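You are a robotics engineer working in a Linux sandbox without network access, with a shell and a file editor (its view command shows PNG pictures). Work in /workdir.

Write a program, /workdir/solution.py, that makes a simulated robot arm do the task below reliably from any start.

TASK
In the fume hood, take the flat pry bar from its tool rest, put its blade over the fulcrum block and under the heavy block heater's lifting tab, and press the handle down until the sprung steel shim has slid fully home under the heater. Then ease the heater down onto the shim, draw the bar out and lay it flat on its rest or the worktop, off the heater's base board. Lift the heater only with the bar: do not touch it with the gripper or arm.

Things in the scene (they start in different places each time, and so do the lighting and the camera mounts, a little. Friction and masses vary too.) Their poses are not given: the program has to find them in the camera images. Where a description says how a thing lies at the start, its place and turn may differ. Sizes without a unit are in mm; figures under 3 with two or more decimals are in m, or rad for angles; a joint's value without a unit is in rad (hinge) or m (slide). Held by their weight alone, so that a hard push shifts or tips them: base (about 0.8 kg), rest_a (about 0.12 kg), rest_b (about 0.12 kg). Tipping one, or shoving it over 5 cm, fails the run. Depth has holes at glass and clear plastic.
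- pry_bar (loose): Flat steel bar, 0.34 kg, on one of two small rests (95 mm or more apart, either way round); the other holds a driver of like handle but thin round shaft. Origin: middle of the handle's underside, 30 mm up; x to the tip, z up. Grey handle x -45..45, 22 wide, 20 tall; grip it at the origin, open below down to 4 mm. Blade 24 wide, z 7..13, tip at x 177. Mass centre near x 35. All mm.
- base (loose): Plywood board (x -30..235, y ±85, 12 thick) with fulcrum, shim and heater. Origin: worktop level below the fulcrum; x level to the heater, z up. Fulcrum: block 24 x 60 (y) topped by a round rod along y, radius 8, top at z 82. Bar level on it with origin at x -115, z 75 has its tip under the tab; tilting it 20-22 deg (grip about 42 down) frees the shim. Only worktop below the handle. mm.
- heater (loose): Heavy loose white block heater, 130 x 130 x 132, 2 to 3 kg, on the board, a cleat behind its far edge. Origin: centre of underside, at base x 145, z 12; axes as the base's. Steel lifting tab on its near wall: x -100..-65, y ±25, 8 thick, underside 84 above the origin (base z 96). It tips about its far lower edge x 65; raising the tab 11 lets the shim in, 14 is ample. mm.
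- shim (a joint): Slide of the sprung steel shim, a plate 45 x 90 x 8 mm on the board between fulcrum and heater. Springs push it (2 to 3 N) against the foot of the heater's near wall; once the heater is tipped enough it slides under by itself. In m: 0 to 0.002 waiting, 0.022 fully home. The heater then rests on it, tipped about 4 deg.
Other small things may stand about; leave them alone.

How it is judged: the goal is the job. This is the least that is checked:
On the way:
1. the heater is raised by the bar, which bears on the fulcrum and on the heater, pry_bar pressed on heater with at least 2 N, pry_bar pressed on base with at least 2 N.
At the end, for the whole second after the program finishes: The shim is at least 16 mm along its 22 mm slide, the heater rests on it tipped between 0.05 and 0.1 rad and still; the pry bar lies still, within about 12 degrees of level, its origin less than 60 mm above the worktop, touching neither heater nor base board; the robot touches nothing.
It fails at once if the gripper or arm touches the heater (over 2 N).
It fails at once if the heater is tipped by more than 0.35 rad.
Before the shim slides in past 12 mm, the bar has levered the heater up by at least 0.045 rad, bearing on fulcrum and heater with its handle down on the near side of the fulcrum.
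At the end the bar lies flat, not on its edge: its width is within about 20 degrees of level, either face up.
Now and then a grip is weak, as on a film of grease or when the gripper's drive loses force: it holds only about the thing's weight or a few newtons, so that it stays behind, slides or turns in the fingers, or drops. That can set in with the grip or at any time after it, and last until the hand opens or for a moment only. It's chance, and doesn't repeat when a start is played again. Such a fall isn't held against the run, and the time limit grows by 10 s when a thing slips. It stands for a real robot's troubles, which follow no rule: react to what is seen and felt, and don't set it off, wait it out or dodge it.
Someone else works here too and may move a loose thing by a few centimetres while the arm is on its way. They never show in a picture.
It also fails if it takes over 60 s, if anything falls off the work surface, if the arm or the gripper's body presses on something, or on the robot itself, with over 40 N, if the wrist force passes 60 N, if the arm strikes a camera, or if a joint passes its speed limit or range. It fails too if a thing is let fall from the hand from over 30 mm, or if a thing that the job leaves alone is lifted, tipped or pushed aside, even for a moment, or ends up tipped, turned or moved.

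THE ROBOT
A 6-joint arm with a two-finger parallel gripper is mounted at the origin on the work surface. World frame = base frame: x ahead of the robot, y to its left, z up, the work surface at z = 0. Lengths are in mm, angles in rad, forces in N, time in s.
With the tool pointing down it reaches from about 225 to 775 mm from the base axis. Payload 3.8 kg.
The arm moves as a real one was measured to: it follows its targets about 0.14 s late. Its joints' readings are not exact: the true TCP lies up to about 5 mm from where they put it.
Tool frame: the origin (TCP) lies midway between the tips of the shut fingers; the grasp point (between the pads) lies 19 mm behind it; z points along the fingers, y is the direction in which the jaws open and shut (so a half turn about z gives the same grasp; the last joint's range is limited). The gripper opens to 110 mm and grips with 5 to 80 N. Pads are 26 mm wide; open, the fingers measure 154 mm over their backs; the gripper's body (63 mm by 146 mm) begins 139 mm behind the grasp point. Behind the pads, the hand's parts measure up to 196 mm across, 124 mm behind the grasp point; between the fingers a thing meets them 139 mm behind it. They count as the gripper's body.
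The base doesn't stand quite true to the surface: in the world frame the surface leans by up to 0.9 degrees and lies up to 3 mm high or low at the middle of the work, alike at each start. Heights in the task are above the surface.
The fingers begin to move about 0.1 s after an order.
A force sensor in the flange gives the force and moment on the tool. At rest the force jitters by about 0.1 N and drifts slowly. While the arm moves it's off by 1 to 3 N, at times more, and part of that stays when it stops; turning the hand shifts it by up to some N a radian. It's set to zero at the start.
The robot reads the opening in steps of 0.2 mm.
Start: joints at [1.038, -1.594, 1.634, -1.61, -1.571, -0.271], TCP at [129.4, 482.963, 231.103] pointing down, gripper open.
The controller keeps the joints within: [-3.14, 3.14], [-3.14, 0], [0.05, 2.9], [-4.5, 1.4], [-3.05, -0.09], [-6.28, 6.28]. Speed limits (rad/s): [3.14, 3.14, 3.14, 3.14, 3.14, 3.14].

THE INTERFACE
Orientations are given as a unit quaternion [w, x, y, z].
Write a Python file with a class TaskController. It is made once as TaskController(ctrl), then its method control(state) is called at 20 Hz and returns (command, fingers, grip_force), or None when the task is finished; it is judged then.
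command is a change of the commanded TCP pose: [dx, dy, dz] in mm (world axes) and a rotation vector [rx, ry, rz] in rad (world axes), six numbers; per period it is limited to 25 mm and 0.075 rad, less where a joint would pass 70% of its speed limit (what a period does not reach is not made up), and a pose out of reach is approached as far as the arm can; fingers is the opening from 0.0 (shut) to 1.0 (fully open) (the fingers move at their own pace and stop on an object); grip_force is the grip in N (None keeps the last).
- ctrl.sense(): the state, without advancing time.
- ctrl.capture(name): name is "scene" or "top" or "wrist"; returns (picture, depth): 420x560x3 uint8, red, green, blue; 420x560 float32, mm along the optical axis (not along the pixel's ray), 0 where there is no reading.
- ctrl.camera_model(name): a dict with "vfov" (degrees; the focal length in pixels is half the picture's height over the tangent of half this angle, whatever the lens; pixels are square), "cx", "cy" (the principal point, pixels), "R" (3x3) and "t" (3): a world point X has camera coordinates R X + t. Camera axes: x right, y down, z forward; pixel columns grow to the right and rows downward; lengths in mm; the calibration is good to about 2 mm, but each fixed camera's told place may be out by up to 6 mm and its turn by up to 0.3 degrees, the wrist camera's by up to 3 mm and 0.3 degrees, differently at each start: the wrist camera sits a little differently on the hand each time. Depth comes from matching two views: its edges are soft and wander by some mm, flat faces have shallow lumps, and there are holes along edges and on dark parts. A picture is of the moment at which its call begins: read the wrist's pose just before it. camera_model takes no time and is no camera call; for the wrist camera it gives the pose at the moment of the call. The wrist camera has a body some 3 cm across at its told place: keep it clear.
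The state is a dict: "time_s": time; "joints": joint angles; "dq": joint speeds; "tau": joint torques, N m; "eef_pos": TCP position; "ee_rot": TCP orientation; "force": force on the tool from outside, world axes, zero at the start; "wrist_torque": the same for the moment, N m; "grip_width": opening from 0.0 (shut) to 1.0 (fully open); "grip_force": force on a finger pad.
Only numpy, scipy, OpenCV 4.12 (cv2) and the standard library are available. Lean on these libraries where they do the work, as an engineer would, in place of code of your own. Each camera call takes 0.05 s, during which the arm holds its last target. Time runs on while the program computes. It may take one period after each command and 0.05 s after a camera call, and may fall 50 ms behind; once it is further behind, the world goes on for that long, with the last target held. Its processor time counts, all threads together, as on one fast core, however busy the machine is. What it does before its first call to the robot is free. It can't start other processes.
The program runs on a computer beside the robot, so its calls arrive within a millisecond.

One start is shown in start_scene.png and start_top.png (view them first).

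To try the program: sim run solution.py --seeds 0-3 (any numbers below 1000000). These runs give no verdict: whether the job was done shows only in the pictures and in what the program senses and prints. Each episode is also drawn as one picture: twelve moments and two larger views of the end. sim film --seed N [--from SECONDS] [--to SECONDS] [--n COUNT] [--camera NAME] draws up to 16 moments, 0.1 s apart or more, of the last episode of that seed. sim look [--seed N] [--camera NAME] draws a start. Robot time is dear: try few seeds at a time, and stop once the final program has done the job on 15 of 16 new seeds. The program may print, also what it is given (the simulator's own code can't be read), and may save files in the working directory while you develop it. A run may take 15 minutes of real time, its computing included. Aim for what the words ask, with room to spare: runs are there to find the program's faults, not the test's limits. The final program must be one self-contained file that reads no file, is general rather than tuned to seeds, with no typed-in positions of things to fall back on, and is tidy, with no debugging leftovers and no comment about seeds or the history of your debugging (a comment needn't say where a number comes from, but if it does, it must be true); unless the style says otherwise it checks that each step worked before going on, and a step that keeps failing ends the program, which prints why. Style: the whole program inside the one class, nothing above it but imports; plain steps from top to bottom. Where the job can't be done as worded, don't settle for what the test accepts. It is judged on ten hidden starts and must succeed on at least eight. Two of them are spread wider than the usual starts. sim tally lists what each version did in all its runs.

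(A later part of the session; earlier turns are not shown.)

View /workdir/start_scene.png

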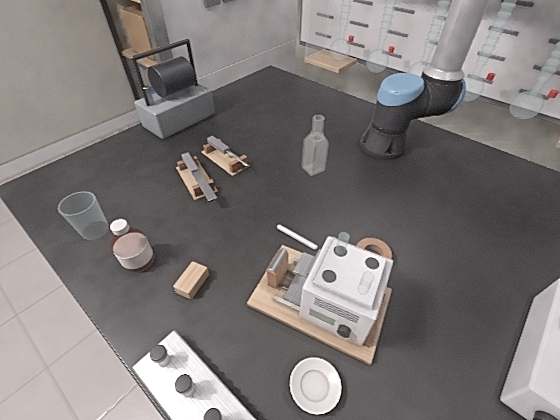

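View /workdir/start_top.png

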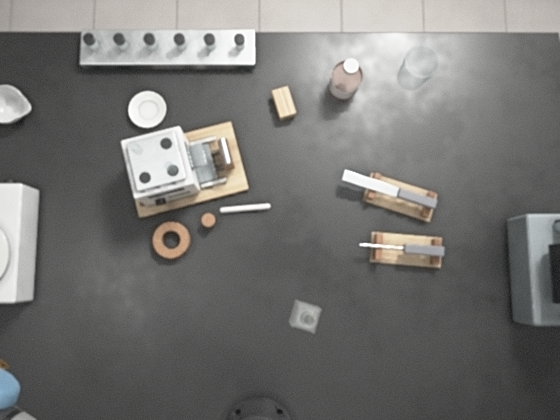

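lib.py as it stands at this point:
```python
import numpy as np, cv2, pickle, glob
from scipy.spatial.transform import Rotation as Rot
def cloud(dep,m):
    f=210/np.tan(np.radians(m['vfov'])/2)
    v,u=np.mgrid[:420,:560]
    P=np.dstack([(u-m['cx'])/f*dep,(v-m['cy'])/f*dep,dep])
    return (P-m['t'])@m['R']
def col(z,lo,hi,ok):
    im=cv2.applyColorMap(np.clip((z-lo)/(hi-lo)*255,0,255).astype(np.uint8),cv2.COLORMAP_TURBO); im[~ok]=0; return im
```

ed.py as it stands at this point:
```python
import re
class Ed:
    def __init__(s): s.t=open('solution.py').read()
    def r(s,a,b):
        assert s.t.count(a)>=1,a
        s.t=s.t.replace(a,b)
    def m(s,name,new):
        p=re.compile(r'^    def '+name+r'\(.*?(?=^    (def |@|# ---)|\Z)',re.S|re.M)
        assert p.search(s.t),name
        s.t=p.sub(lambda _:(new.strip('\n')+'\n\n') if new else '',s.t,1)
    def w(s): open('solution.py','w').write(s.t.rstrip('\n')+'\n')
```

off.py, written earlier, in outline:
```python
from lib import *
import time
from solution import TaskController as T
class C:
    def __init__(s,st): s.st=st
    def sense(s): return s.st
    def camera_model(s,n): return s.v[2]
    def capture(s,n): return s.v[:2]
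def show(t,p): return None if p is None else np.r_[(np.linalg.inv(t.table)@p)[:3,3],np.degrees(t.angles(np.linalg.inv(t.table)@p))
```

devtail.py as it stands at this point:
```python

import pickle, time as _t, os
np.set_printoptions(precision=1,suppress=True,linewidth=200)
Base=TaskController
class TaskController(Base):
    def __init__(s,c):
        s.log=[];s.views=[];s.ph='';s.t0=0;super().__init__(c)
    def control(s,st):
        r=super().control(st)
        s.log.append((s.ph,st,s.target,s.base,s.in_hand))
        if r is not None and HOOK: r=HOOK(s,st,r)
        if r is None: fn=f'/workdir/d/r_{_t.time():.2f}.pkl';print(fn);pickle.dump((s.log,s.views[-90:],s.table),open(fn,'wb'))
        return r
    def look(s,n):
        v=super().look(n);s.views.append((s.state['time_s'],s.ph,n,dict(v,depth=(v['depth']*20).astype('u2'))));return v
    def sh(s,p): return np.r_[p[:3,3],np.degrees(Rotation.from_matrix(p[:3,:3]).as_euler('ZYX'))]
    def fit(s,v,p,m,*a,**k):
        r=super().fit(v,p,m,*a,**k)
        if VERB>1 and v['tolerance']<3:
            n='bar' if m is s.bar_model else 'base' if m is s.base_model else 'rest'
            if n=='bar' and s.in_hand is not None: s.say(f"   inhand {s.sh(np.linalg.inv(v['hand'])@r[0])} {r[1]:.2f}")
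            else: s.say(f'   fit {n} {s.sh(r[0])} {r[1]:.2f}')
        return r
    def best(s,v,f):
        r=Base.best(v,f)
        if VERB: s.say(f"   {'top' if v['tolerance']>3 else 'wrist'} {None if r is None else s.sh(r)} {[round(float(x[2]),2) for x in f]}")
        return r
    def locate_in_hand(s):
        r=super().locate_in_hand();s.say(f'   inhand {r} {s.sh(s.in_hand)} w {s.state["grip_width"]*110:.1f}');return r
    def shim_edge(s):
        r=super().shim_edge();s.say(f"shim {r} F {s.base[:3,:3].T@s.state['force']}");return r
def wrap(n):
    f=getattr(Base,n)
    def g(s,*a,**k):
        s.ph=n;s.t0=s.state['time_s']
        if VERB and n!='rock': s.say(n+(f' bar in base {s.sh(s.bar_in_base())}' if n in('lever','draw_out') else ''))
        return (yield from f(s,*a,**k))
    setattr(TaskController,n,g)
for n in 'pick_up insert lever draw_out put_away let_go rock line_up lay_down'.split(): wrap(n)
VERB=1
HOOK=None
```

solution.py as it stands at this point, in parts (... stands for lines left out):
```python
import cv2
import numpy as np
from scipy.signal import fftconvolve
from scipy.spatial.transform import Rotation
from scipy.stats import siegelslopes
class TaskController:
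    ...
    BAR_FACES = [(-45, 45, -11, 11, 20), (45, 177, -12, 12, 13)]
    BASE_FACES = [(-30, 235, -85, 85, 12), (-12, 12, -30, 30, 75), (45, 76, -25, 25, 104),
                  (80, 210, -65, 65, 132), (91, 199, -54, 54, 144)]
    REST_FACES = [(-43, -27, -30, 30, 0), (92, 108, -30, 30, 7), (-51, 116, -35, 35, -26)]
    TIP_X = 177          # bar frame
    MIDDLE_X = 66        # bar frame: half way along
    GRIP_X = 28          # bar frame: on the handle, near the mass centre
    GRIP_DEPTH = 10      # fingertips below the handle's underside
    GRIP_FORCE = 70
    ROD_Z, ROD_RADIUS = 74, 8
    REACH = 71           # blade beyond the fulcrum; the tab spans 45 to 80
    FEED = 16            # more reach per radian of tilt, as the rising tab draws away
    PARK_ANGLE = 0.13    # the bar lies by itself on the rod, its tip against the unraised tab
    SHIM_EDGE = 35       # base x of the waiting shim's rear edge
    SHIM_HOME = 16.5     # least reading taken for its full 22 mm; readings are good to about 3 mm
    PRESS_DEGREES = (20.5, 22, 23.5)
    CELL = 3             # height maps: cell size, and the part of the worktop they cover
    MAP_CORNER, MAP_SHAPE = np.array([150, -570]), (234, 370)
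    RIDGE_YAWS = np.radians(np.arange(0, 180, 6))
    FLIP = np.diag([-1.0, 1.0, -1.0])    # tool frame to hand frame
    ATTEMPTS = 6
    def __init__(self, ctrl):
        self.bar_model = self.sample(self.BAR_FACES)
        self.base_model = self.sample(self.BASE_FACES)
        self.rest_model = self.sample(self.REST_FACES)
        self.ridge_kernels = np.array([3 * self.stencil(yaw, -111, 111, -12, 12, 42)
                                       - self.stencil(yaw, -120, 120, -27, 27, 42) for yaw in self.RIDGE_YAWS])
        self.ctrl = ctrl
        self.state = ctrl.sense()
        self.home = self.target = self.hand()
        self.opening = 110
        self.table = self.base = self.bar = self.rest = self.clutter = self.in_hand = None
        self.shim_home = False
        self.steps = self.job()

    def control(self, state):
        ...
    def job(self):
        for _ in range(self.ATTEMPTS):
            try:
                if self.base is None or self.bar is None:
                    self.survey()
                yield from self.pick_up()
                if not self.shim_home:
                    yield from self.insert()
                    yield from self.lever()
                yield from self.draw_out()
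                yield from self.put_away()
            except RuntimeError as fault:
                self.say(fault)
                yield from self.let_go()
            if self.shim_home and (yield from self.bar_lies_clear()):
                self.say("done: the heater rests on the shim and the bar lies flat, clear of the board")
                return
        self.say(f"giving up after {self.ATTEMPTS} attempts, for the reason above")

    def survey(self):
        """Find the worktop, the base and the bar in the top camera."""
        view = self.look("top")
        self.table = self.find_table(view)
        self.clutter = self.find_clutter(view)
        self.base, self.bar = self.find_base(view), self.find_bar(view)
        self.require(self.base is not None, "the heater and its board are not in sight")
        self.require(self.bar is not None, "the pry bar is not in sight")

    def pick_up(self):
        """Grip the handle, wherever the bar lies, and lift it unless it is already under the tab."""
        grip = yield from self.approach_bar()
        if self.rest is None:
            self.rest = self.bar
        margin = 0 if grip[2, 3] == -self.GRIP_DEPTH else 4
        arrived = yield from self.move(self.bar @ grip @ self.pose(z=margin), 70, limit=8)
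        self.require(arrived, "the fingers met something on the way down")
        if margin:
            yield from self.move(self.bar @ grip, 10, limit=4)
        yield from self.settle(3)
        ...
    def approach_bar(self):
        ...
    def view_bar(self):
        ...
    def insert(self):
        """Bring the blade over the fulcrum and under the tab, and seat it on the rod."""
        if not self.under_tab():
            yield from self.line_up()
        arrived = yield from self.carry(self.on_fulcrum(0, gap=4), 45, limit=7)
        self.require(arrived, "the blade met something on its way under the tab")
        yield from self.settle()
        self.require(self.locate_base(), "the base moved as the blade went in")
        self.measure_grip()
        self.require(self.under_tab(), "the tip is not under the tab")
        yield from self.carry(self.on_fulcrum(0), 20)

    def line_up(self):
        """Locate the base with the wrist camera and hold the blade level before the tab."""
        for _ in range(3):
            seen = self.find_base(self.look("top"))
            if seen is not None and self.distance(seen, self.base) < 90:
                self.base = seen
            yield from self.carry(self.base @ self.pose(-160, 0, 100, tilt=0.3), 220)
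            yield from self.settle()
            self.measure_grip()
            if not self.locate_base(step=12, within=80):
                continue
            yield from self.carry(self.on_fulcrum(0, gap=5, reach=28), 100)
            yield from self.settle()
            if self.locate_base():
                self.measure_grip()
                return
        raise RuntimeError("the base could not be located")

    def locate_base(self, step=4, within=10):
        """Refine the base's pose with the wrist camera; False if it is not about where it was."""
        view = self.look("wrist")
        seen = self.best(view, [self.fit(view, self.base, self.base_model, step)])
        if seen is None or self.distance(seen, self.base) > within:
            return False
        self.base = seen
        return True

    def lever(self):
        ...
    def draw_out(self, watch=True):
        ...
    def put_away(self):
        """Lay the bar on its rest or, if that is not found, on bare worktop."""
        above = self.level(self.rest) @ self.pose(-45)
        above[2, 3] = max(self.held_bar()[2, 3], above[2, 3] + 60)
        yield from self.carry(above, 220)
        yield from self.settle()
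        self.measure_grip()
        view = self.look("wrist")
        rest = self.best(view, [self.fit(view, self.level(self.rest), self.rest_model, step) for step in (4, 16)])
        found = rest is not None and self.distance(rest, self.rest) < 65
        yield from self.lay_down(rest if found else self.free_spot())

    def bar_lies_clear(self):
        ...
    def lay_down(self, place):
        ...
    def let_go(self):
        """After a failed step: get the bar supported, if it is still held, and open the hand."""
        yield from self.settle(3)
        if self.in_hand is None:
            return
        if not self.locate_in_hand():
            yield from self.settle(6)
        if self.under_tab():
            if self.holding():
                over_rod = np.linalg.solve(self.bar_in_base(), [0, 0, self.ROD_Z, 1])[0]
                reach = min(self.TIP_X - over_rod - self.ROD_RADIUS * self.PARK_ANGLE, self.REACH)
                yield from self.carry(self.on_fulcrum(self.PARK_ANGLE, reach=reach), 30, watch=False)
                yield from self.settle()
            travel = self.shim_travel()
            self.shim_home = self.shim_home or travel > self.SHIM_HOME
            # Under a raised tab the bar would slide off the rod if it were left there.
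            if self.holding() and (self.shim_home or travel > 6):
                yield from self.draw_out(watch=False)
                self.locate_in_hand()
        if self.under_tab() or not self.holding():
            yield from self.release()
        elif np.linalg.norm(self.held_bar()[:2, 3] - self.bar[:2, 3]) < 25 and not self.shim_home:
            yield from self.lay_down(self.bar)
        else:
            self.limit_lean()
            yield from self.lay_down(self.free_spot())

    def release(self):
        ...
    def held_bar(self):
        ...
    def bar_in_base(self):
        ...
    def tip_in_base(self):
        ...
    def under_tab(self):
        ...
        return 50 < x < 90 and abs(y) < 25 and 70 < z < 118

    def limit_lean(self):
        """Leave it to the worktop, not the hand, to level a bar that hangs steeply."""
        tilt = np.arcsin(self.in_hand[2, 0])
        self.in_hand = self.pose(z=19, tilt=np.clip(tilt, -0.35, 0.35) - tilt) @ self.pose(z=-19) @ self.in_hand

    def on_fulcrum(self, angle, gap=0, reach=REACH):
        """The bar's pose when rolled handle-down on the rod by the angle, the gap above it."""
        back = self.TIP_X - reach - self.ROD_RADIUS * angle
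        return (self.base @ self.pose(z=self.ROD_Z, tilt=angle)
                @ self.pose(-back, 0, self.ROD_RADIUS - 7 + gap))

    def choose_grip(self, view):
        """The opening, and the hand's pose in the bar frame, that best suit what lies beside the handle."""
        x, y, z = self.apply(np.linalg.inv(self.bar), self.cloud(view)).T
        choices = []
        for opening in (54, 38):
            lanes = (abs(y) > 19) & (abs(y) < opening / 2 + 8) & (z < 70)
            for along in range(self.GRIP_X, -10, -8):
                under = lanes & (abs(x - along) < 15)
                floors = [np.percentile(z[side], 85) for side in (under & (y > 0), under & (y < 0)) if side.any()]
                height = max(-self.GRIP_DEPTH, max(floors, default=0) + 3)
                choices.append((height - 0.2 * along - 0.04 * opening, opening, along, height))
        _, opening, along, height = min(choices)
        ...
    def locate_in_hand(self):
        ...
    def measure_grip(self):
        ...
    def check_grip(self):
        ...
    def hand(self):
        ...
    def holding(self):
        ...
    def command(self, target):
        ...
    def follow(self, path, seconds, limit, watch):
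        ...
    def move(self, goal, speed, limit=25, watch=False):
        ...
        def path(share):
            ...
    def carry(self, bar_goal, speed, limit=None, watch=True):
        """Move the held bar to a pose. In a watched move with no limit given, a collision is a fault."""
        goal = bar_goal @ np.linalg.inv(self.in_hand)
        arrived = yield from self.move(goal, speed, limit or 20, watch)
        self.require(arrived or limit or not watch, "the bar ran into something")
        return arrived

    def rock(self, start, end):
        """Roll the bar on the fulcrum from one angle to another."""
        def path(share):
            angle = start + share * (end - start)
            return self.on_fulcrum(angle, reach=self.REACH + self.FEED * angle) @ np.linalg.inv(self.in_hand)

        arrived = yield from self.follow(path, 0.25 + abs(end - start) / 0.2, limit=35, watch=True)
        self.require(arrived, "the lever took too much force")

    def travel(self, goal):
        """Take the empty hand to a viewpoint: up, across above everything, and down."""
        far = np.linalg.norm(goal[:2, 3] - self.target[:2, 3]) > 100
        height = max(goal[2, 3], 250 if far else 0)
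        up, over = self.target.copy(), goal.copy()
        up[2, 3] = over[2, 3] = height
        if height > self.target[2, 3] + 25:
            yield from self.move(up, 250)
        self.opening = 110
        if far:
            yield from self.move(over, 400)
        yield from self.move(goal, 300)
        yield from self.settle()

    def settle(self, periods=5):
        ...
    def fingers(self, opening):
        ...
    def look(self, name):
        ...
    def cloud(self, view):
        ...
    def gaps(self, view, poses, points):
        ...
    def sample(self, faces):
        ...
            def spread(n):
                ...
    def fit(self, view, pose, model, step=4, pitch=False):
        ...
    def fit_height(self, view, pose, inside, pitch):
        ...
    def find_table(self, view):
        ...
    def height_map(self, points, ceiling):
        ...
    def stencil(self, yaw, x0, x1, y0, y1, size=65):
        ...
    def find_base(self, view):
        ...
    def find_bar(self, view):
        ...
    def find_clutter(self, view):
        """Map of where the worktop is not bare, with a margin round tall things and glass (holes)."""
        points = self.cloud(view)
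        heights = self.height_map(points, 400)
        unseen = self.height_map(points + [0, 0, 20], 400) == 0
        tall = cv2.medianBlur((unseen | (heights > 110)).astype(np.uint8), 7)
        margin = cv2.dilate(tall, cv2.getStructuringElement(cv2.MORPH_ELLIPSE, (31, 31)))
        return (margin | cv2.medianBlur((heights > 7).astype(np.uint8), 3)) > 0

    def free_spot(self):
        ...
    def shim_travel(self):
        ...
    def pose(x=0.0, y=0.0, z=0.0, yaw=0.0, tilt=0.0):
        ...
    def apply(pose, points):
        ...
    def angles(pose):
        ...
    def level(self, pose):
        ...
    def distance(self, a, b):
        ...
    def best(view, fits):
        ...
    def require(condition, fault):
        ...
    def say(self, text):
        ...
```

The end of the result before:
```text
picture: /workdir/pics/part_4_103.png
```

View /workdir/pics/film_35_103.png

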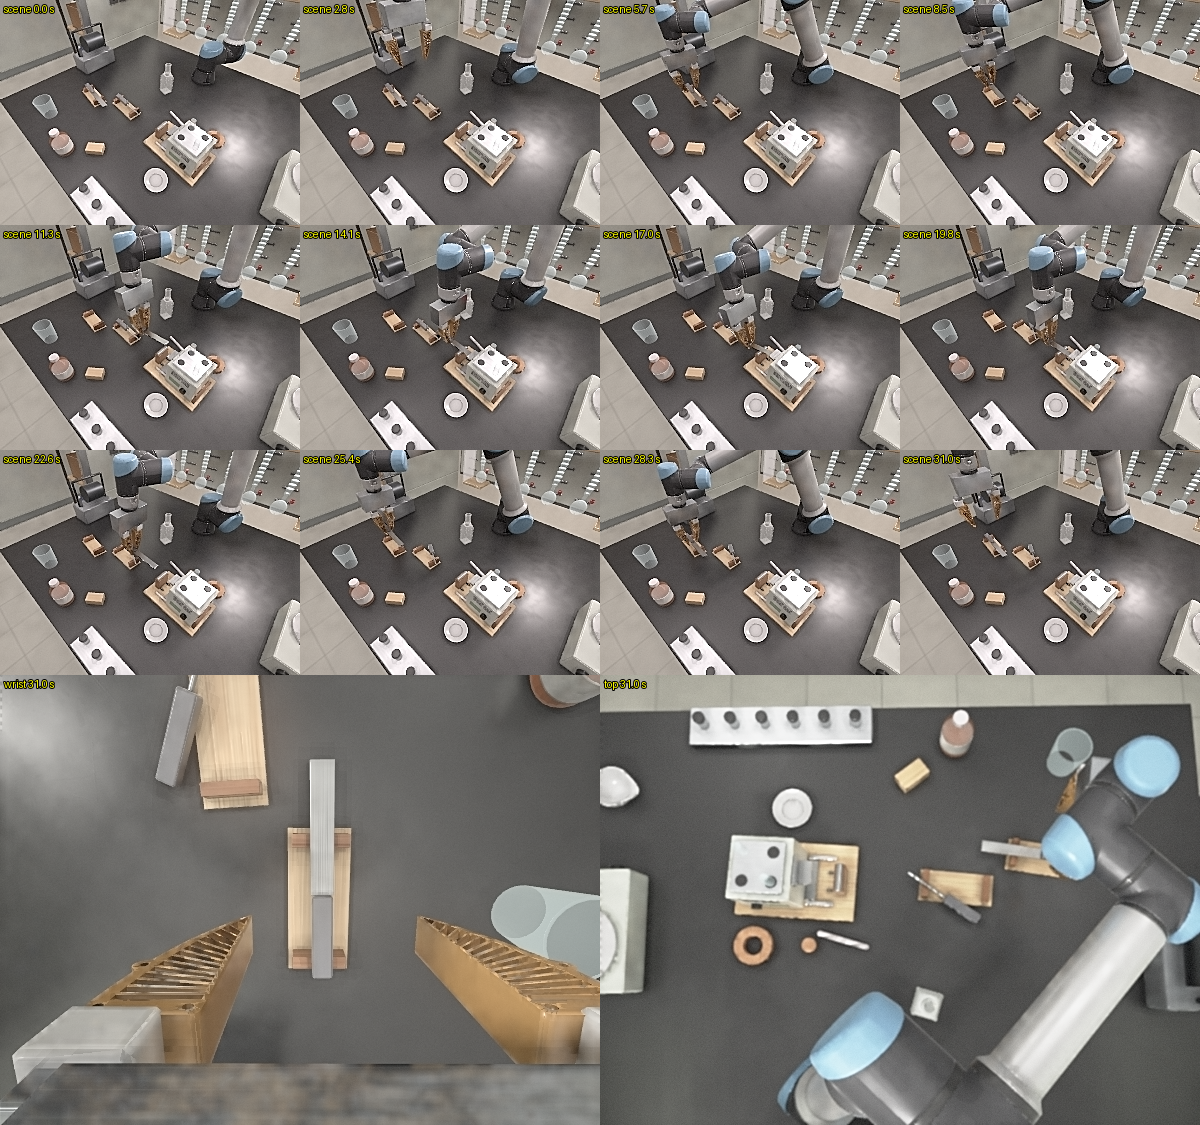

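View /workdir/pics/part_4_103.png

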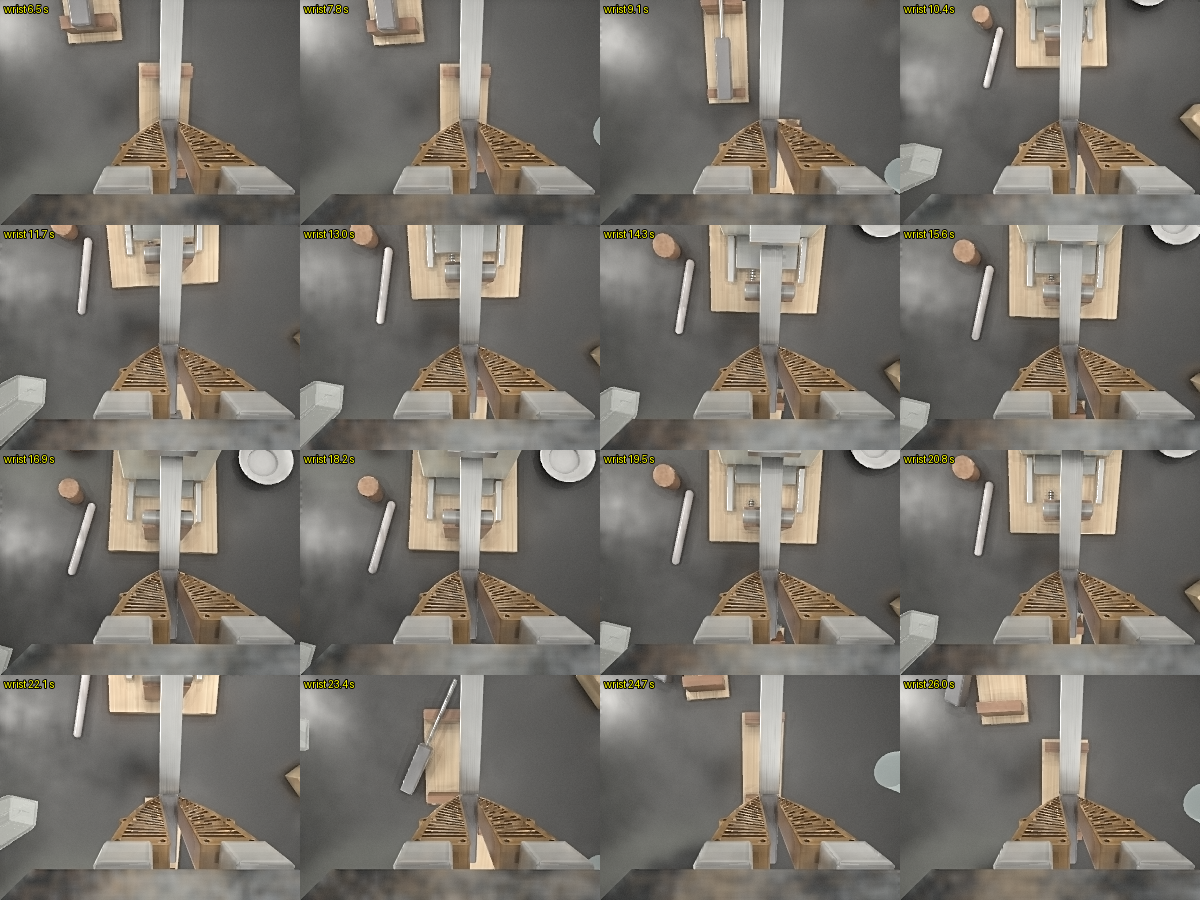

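```bash
cd /workdir; sim film --seed 103 --from 15 --to 18 --n 8 --camera scene; python3 -c "
from lib import *
import cv2
i=cv2.imread('pics/part_5_103.png');print(i.shape)
T=[cv2.resize(i[r*225+70:r*225+150,c*300+80:c*300+190],None,fx=4,fy=4,interpolation=cv2.INTER_CUBIC) for r in (0,1) for c in range(4)]
cv2.imwrite('m.png',np.vstack([np.hstack(T[:4]),np.hstack(T[4:])]))
D=pickle.load(open(sorted(glob.glob('d/p_*'))[0],'rb'))
def ray(n,u,v):
    m=D[n][2];f=210/np.tan(np.radians(m['vfov'])/2);return -m['R'].T@m['t'],np.array([(u-m['cx'])/f,(v-m['cy'])/f,1])@m['R']
for a,b in (((302,323),(316,113)),((336,66),(100,238)),((431,72),(57,196)),((188,229),(349,188))):
    (o,d),(p,e)=ray('top',*a),ray('scene',*b);s=np.linalg.lstsq(np.c_[d,-e],p-o)[0];print((o+d*s[0]).round(),(p+e*s[1]).round())
"
```

View /workdir/m.png

```text
picture: /workdir/pics/part_5_103.png
(900, 1200, 3)
[259. -93. 175.] [261. -97. 175.]
[ 825. -190.  122.] [ 829. -193.  124.]
[ 822. -417.   85.] [ 825. -418.   87.]
[451. 134. 183.] [458. 120. 181.]
```

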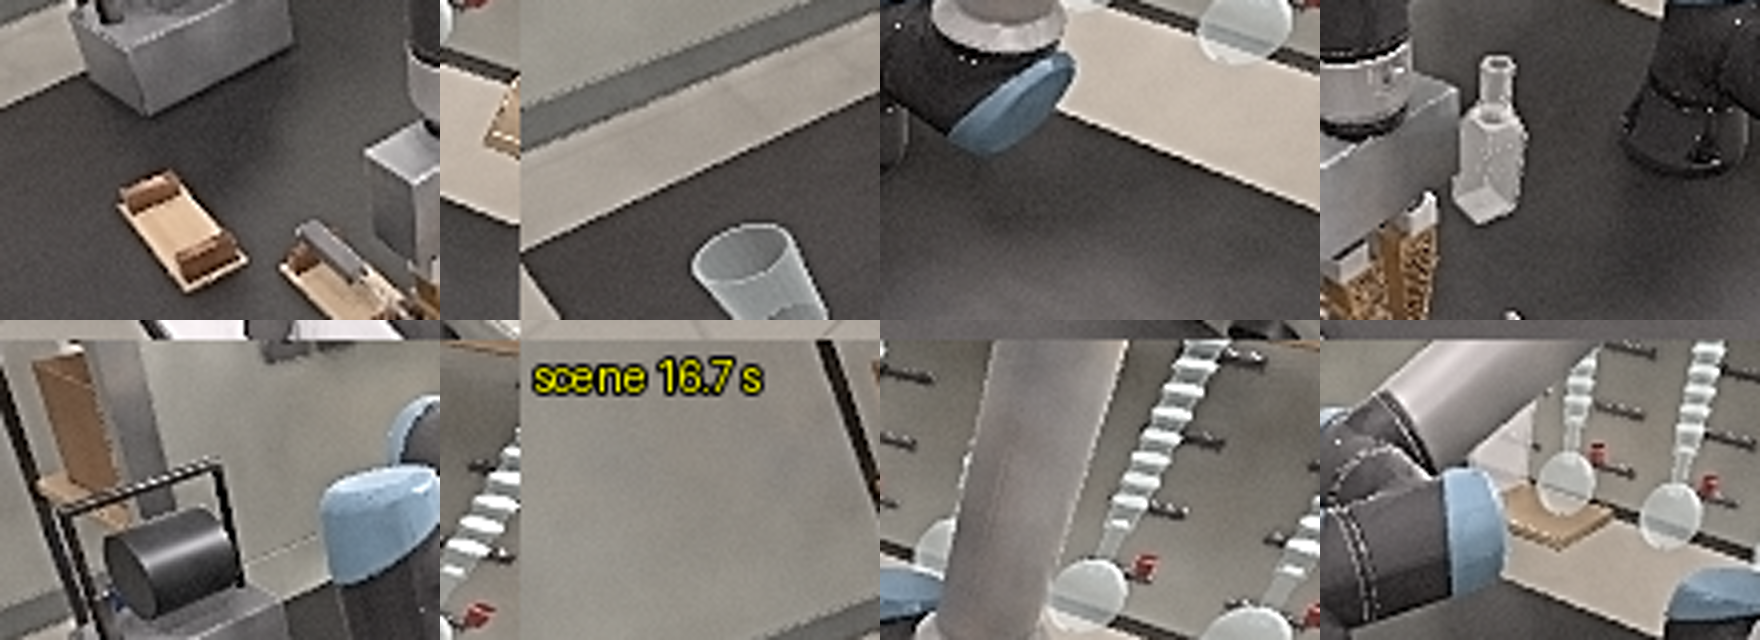

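View /workdir/pics/part_5_103.png

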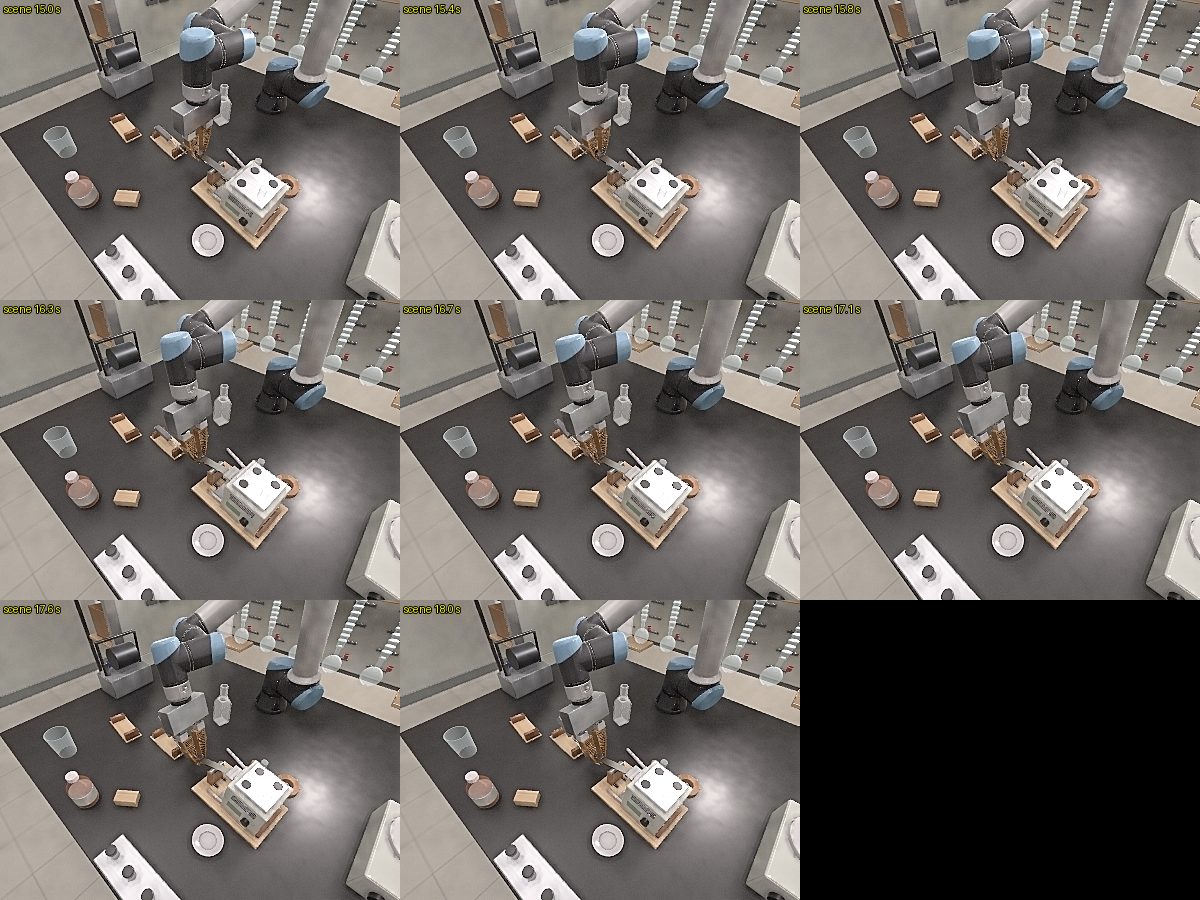

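```bash
cd /workdir; python3 - <<'E'
from ed import *
e=Ed()
e.r("                    self.survey()\n","                    yield from self.survey()\n")
e.m('survey','''
    def survey(self):
        """Find everything in the top camera, then look closely at where the handle will go down."""
        view = self.look("top")
        self.table = self.find_table(view)
        self.tall, self.clutter = self.find_clutter(view)
        self.base, self.bar = self.find_base(view), self.find_bar(view)
        self.require(self.base is not None, "the heater and its board are not in sight")
        self.require(self.bar is not None, "the pry bar is not in sight")
        yield from self.travel(self.base @ self.pose(-130, 0, 255))
        view = self.look("wrist")
        self.clutter |= self.height_map(self.cloud(view), 152) > 12
        x, y, z = self.apply(np.linalg.inv(self.base), self.cloud(view)).T
        self.behind_fulcrum = self.cloud(view)[(x > -260) & (x < -50) & (abs(y) < 120) & (z > 15) & (z < 120)]
''')
e.r("        self.table = self.base = self.bar = self.rest = self.clutter = self.in_hand = None\n",
"        self.table = self.base = self.bar = self.rest = self.in_hand = None\n        self.tall = self.clutter = self.behind_fulcrum = None\n        self.offset = 0\n")
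e.r('''            yield from self.carry(self.base @ self.pose(-160, 0, 100, tilt=0.3), 220)
''','''            yield from self.ferry(self.base @ self.pose(-160, 0, 100, tilt=0.3))
''')
e.r('''                continue
            yield from self.carry(self.on_fulcrum(0, gap=5, reach=28), 100)
''','''                continue
            self.choose_offset()
            yield from self.carry(self.on_fulcrum(0, gap=5, reach=28), 100)
''')
e.r('''    def locate_base(self''','''    def choose_offset(self):
        """Lay the bar askew on the rod, if need be, so that the handle clears what is behind the fulcrum."""
        x, y, _ = self.apply(np.linalg.inv(self.rest), self.behind_fulcrum).T
        others = self.behind_fulcrum[(x < -55) | (x > 190) | (abs(y) > 21)]
        # Centres and half sizes of the handle and of the fingers, in the bar frame.
        boxes = [((0, 0, 10), (45, 11, 10)), ((np.linalg.inv(self.in_hand)[0, 3], 0, 20), (13, 22, 30))]
        clearance = {}
        for self.offset in self.OFFSETS:
            nearest = [self.CLEARANCE]
            for angle in np.linspace(0, np.radians(self.PRESS_DEGREES[-1]), 8):
                points = self.apply(np.linalg.inv(self.pressed(angle)), others)
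                for centre, half in boxes:
                    beyond = np.maximum(abs(points - centre) - half, 0)
                    nearest.append(np.linalg.norm(beyond, axis=1).min(initial=self.CLEARANCE))
            clearance[self.offset] = min(nearest)
            if min(nearest) == self.CLEARANCE:
                break
        self.offset = max(clearance, key=clearance.get)
        if self.offset:
            self.say(f"the bar goes {self.offset} mm off the rod's middle, which leaves the handle "
                     f"{clearance[self.offset]:.0f} mm clear instead of {clearance[0]:.0f}")

    def locate_base(self''')
e.m('on_fulcrum','''
    def on_fulcrum(self, angle, gap=0, reach=REACH):
        """The bar's pose when rolled handle-down on the rod by the angle, the gap above it.

        It crosses the rod at the chosen offset and points at the middle of the tab.
        """
        back = self.TIP_X - reach - self.ROD_RADIUS * angle
        return (self.base @ self.pose(0, self.offset, self.ROD_Z, tilt=angle)
                @ self.pose(yaw=-self.offset / self.REACH) @ self.pose(-back, 0, self.ROD_RADIUS - 7 + gap))

    def pressed(self, angle):
        return self.on_fulcrum(angle, reach=self.REACH + self.FEED * angle)
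''')
e.r('''            angle = start + share * (end - start)
            return self.on_fulcrum(angle, reach=self.REACH + self.FEED * angle) @ np.linalg.inv(self.in_hand)
''','''            return self.pressed(start + share * (end - start)) @ np.linalg.inv(self.in_hand)
''')
e.r("[0, 0, self.ROD_Z, 1]","[0, self.offset, self.ROD_Z, 1]")
e.r('''        yield from self.carry(above, 220)
''','''        yield from self.ferry(above)
''')
e.m('move','''
    def line(self, start, goal):
        """A path(0..1) between two poses, straight unless it has to keep off the arm's own base."""
        nearest = min(330, np.linalg.norm(start[:2, 3]), np.linalg.norm(goal[:2, 3]))
        a, b = self.angles(start), self.angles(goal)

        def path(share):
            pose = np.eye(4)
            pose[:3, :3] = Rotation.from_euler("ZYX", a + share * (b - a)).as_matrix()
            pose[:3, 3] = start[:3, 3] + share * (goal[:3, 3] - start[:3, 3])
            pose[:2, 3] *= max(1, nearest / np.linalg.norm(pose[:2, 3]))
            return pose

        return path

    def move(self, goal, speed, limit=25, watch=False):
        """Move the hand to a pose; False if the force limit stopped it."""
        length = np.linalg.norm(goal[:3, 3] - self.target[:3, 3])
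        turn = np.linalg.norm(self.angles(goal) - self.angles(self.target))
        seconds = 0.25 + max(length / speed, turn / min(0.9, speed / 150))
        return (yield from self.follow(self.line(self.target, goal), seconds, limit, watch))
''')
e.r('''    def rock(self''','''    def ferry(self, bar_goal):
        """Carry the bar across the worktop: low, unless something tall stands by the way."""
        path = self.line(self.target, bar_goal @ np.linalg.inv(self.in_hand))
        axis = np.linspace((-45, 0, 0), (self.TIP_X, 0, 0), 12)
        swept = np.vstack([self.apply(path(share) @ self.in_hand, axis) for share in np.linspace(0, 1, 30)])
        swept = swept[self.apply(np.linalg.inv(self.base), swept)[:, 0] < -45]
        cells = np.rint((swept[:, :2] - self.MAP_CORNER) / self.CELL).astype(int)
        if self.tall[tuple(cells.clip(0, np.array(self.MAP_SHAPE) - 1).T)].any():
            self.say("carrying the bar high, over something tall")
            for pose in (self.held_bar(), self.level(bar_goal)):
                yield from self.carry(self.pose(z=220 - pose[2, 3]) @ pose, 220)
        yield from self.carry(bar_goal, 220)

    def rock(self''')
e.r('''        """Map of where the worktop is not bare, with a margin round tall things and glass (holes)."""''','''        """Maps of tall things and glass (holes in the depth) with a margin, and of all that is not bare."""''')
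e.r("(heights > 110)).astype","(heights > 65)).astype")
e.r("        return (margin | cv2","        return margin > 0, (margin | cv2")
e.r("    PARK_ANGLE =","    OFFSETS = (0, 4, -4, 8, -8, 12, -12, 15, -15)    # of the bar along the rod\n    CLEARANCE = 18       # wanted between the handle and other things\n    PARK_ANGLE =")
e.r('''        if far:
            yield from self.move(over, 400)
        yield from self.move(goal, 300)
''','''        if far and height > goal[2, 3]:
            yield from self.move(over, 400)
        yield from self.move(goal, 350)
''')
e.w()
t=open('devtail.py').read().replace("def shim_edge(s):\n        r=super().shim_edge()","def shim_travel(s):\n        r=super().shim_travel()")
open('devtail.py','w').write(t)
E
cat > t3.py <<'E'
from off import *
ims=[]
for f in sorted(glob.glob('d/p_*')):
    D=pickle.load(open(f,'rb'));c=C(D['st']);t=T(c);c.v=D['top'];g=t.survey();next(g)
    ims.append((t.tall*120+t.clutter*120).astype('u1'))
cv2.imwrite('m.png',np.hstack(ims))
E
python3 t3.py && cat solution.py devtail.py > dev.py && sim run dev.py --seeds 103 && sim tally | tail -1
```

View /workdir/m.png

```text
seed 103: ran (35.4 s, 0.4 s of it while the program computed)
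  peaks (forces smoothed over 0.04 s; joint_speed as a share of its limit): {'wrist_N': 8.41, 'joint_speed': 0.37}
  printed:
      0.0 s:    top [527.4  89.3  -5.6  85.7  -0.5   0.6] [0.13, 0.42, 0.15, 0.05]
      0.0 s:    top [ 572.2 -393.9   20.2   78.7    0.     0.6] [0.55, 0.46]
      2.7 s: pick_up
      4.5 s:    wrist [ 575.6 -405.1   27.3   81.6   -0.4    0.6] [0.64, 0.65, 0.4]
      5.7 s:    wrist [ 573.8 -405.3   27.    79.9   -0.4    0.6] [0.71]
      7.3 s:    wrist [ 574.9 -405.1   27.1   80.2   -0.4    0.6] [0.52]
      7.3 s:    inhand True [-27.7  -1.   10.1   0.2   0.1   0. ] w 19.4
      8.0 s:    wrist [ 574.7 -404.9   34.4   80.2   -0.4    0.7] [0.53]
      8.8 s: insert
      8.8 s: line_up
      8.8 s:    top [526.3  89.7  -5.9  85.9  -0.5   0.6] [0.14, 0.42, 0.15, 0.09]
      8.8 s: carrying the bar high, over something tall
     13.2 s:    wrist [514.9 -71.3  92.7  85.1 -17.6   0.8] [0.51]
     13.3 s:    wrist [528.2  80.1   0.1  86.   -0.5   0.6] [0.15]
     13.3 s: the bar goes 8 mm off the rod's middle, which leaves the handle 18 mm clear instead of 0
     14.5 s:    wrist [528.9  81.5   0.5  87.6  -0.5   0.5] [0.12]
     14.5 s:    wrist [494.9 -65.9  78.8  80.3  -0.4   0.7] [0.54]
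     16.3 s:    wrist [528.6  81.    0.1  87.   -0.5   0.6] [0.22]
     16.4 s:    wrist [504.7 -23.9  78.3  80.9  -0.5   0.6] [0.46]
     17.0 s: lever bar in base [-105.3   20.    75.5   -6.4   -0.     0.1]
     19.9 s: shim 20.5 F [-8.4  0.1  0.3]
     22.0 s: shim 20.0 F [-0.   0.5 -3.8]
     22.0 s: pressed to 20.5 degrees and eased back; the shim is seen 20 mm in
     22.0 s: draw_out bar in base [-102.4   19.9   64.4   -6.5   -5.7    0.7]
     22.1 s:    wrist [503.4 -20.4  64.   80.7  -6.2   1.3] [0.5]
     22.1 s:    inhand True [-27.5  -0.7  10.1   0.4  -0.    0. ] w 19.4
     24.7 s: put_away
     24.7 s: carrying the bar high, over something tall
     29.2 s:    wrist [ 565.7 -449.8   96.    80.    -0.3    0.7] [0.51]
     29.2 s:    wrist [ 574.5 -406.8   27.4   80.7   -0.4    0.6] [0.24, 0.24]
     29.2 s: lay_down
     33.9 s:    wrist [ 575.1 -407.    27.4   80.6   -0.3    0.6] [0.62, 0.62, 0.4]
     33.9 s: done: the heater rests on the shim and the bar lies flat, clear of the board
    /workdir/d/r_1799222817.54.pkl
seed 103 drawn, picture: /workdir/pics/film_53_103.png
1 run
The program as it stands hasn't run.
```

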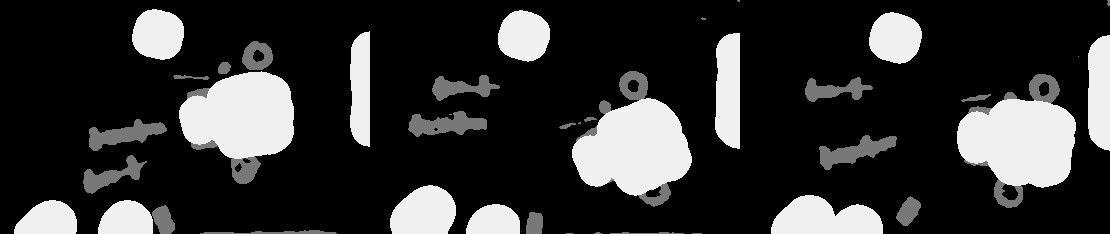

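```bash
cd /workdir; python3 - <<'E'
from ed import *
e=Ed()
e.r('''        swept = swept[self.apply(np.linalg.inv(self.base), swept)[:, 0] < -45]
''','''        swept = swept[np.linalg.norm(swept[:, :2] - self.base[:2, 3], axis=1) > 100]    # not the fulcrum
''')
e.r("        for self.offset in self.OFFSETS:\n","        for offset in self.OFFSETS:\n            self.offset = offset\n")
e.r("clearance[self.offset] = min(nearest)","clearance[offset] = min(nearest)")
e.w()
E
sim run solution.py --seeds 300-307 | grep -v drawn; sim tally | tail -2
```

```text
seed 300: ran (31.06 s, 1.31 s of it while the program computed)
  peaks (forces smoothed over 0.04 s; joint_speed as a share of its limit): {'wrist_N': 7.66, 'joint_speed': 0.35}
  printed:
     20.0 s: pressed to 20.5 degrees and eased back; the shim is seen 21 mm in
     29.5 s: done: the heater rests on the shim and the bar lies flat, clear of the board
seed 301: ran (31.23 s, 1.18 s of it while the program computed)
  peaks (forces smoothed over 0.04 s; joint_speed as a share of its limit): {'wrist_N': 7.81, 'joint_speed': 0.35}
  printed:
     20.1 s: pressed to 20.5 degrees and eased back; the shim is seen 23 mm in
     29.7 s: done: the heater rests on the shim and the bar lies flat, clear of the board
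seed 302: ran (31.34 s, 0.94 s of it while the program computed)
  peaks (forces smoothed over 0.04 s; joint_speed as a share of its limit): {'wrist_N': 10.28, 'joint_speed': 0.41}
  printed:
     20.4 s: pressed to 20.5 degrees and eased back; the shim is seen 22 mm in
     30.0 s: done: the heater rests on the shim and the bar lies flat, clear of the board
seed 303: ran (29.68 s, 1.08 s of it while the program computed)
  peaks (forces smoothed over 0.04 s; joint_speed as a share of its limit): {'wrist_N': 10.62, 'joint_speed': 0.42}
  printed:
     19.4 s: pressed to 20.5 degrees and eased back; the shim is seen 21 mm in
     28.3 s: done: the heater rests on the shim and the bar lies flat, clear of the board
seed 304: ran (32.17 s, 0.67 s of it while the program computed)
  peaks (forces smoothed over 0.04 s; joint_speed as a share of its limit): {'wrist_N': 12.33, 'joint_speed': 0.32}
  printed:
     20.8 s: pressed to 20.5 degrees and eased back; the shim is seen 21 mm in
     30.7 s: done: the heater rests on the shim and the bar lies flat, clear of the board
seed 305: ran (33.47 s, 1.07 s of it while the program computed)
  peaks (forces smoothed over 0.04 s; joint_speed as a share of its limit): {'wrist_N': 10.61, 'joint_speed': 0.37}
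  printed:
     21.5 s: pressed to 20.5 degrees and eased back; the shim is seen 22 mm in
     32.1 s: done: the heater rests on the shim and the bar lies flat, clear of the board
seed 306: ran (30.79 s, 1.39 s of it while the program computed)
  peaks (forces smoothed over 0.04 s; joint_speed as a share of its limit): {'wrist_N': 11.28, 'joint_speed': 0.43}
  printed:
     20.2 s: pressed to 20.5 degrees and eased back; the shim is seen 22 mm in
     29.3 s: done: the heater rests on the shim and the bar lies flat, clear of the board
seed 307: ran (31.34 s, 2.14 s of it while the program computed)
  peaks (forces smoothed over 0.04 s; joint_speed as a share of its limit): {'wrist_N': 11.9, 'joint_speed': 0.44}
  printed:
     21.0 s: pressed to 20.5 degrees and eased back; the shim is seen 22 mm in
     29.9 s: done: the heater rests on the shim and the bar lies flat, clear of the board
8 run
version 11, dev.py: 1 runs, on seeds 103; peak wrist force 8 N, highest fall 0 mm, largest shift of a thing to be left alone 0 mm
version 12, solution.py as it stands: 8 runs, on seeds 300-307; peak wrist force 12 N, highest fall 0 mm, largest shift of a thing to be left alone 0 mm
```

```bash
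cd /workdir; sim run solution.py --seeds 308-315 | grep -v drawn; sim tally | tail -1; python3 -c "
import cv2,glob,numpy as np
I=[cv2.imread(glob.glob(f'pics/film_*_{s}.png')[0]) for s in range(300,316)]
T=[np.hstack([i[:225,:300],i[450:675,900:],cv2.resize(i[675:,:600],(300,225))]) for i in I]
cv2.imwrite('e0.png',np.vstack([np.hstack(T[j:j+2]) for j in range(0,16,2)]))
"; awk 'length>120' solution.py; grep -n "^[^ ]" solution.py
```

View /workdir/e0.png

```text
seed 308: ran (33.07 s, 1.42 s of it while the program computed)
  peaks (forces smoothed over 0.04 s; joint_speed as a share of its limit): {'wrist_N': 10.59, 'joint_speed': 0.37}
  printed:
     21.4 s: pressed to 20.5 degrees and eased back; the shim is seen 22 mm in
     31.6 s: done: the heater rests on the shim and the bar lies flat, clear of the board
seed 309: ran (31.31 s, 1.91 s of it while the program computed)
  peaks (forces smoothed over 0.04 s; joint_speed as a share of its limit): {'wrist_N': 10.78, 'joint_speed': 0.39}
  printed:
     20.6 s: pressed to 20.5 degrees and eased back; the shim is seen 22 mm in
     29.8 s: done: the heater rests on the shim and the bar lies flat, clear of the board
seed 310: ran (34.4 s, 1.9 s of it while the program computed)
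  peaks (forces smoothed over 0.04 s; joint_speed as a share of its limit): {'wrist_N': 10.88, 'joint_speed': 0.34}
  printed:
     22.4 s: pressed to 20.5 degrees and eased back; the shim is seen 20 mm in
     32.9 s: done: the heater rests on the shim and the bar lies flat, clear of the board
seed 311: ran (35.04 s, 1.94 s of it while the program computed)
  peaks (forces smoothed over 0.04 s; joint_speed as a share of its limit): {'wrist_N': 8.38, 'joint_speed': 0.42}
  printed:
     22.9 s: pressed to 20.5 degrees and eased back; the shim is seen 22 mm in
     33.7 s: done: the heater rests on the shim and the bar lies flat, clear of the board
seed 312: ran (31.61 s, 1.31 s of it while the program computed)
  peaks (forces smoothed over 0.04 s; joint_speed as a share of its limit): {'wrist_N': 9.37, 'joint_speed': 0.39}
  printed:
     20.5 s: pressed to 20.5 degrees and eased back; the shim is seen 22 mm in
     30.2 s: done: the heater rests on the shim and the bar lies flat, clear of the board
seed 313: ran (36.68 s, 1.28 s of it while the program computed)
  peaks (forces smoothed over 0.04 s; joint_speed as a share of its limit): {'wrist_N': 13.57, 'joint_speed': 0.35}
  printed:
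      8.6 s: the bar slipped in the fingers
     25.9 s: pressed to 20.5 degrees and eased back; the shim is seen 20 mm in
     35.2 s: done: the heater rests on the shim and the bar lies flat, clear of the board
seed 314: ran (32.12 s, 1.42 s of it while the program computed)
  peaks (forces smoothed over 0.04 s; joint_speed as a share of its limit): {'wrist_N': 11.15, 'joint_speed': 0.39}
  printed:
     20.8 s: pressed to 20.5 degrees and eased back; the shim is seen 22 mm in
     30.6 s: done: the heater rests on the shim and the bar lies flat, clear of the board
seed 315: ran (32.71 s, 1.76 s of it while the program computed)
  peaks (forces smoothed over 0.04 s; joint_speed as a share of its limit): {'wrist_N': 9.37, 'joint_speed': 0.36}
  printed:
     21.5 s: pressed to 20.5 degrees and eased back; the shim is seen 22 mm in
     31.1 s: done: the heater rests on the shim and the bar lies flat, clear of the board
8 run
version 12, solution.py as it stands: 16 runs, on seeds 300-315; peak wrist force 14 N, highest fall 0 mm, largest shift of a thing to be left alone 0 mm
1:import cv2
2:import numpy as np
3:from scipy.signal import fftconvolve
4:from scipy.spatial.transform import Rotation
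5:from scipy.stats import siegelslopes
8:class TaskController:
```

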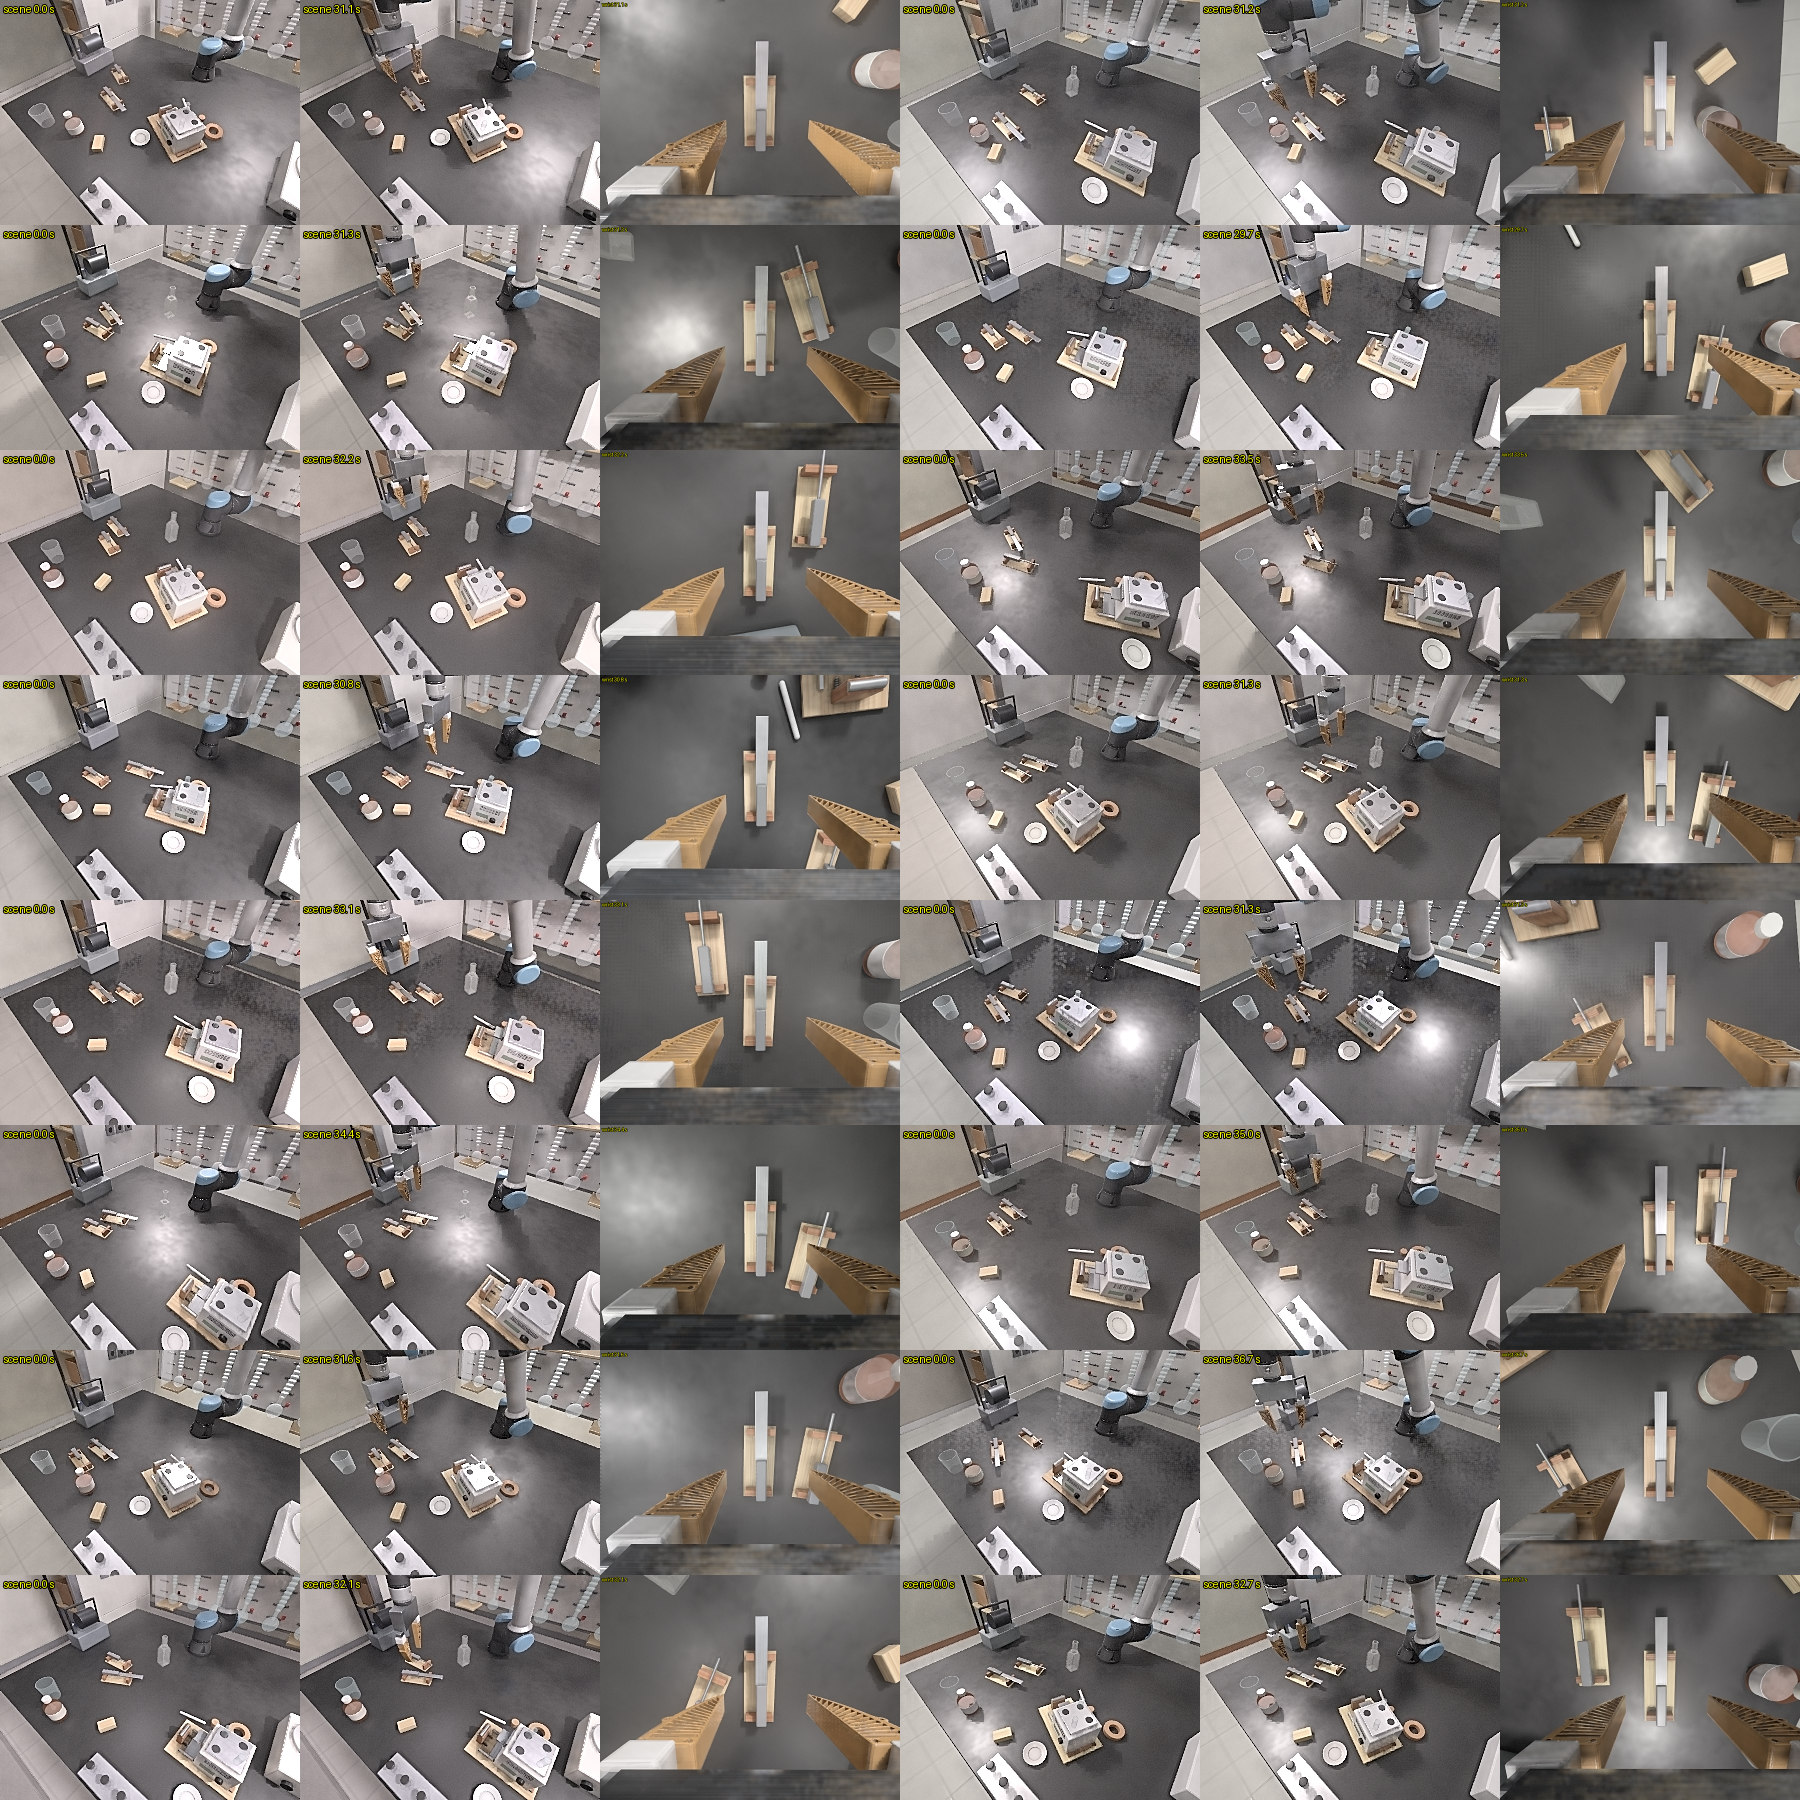

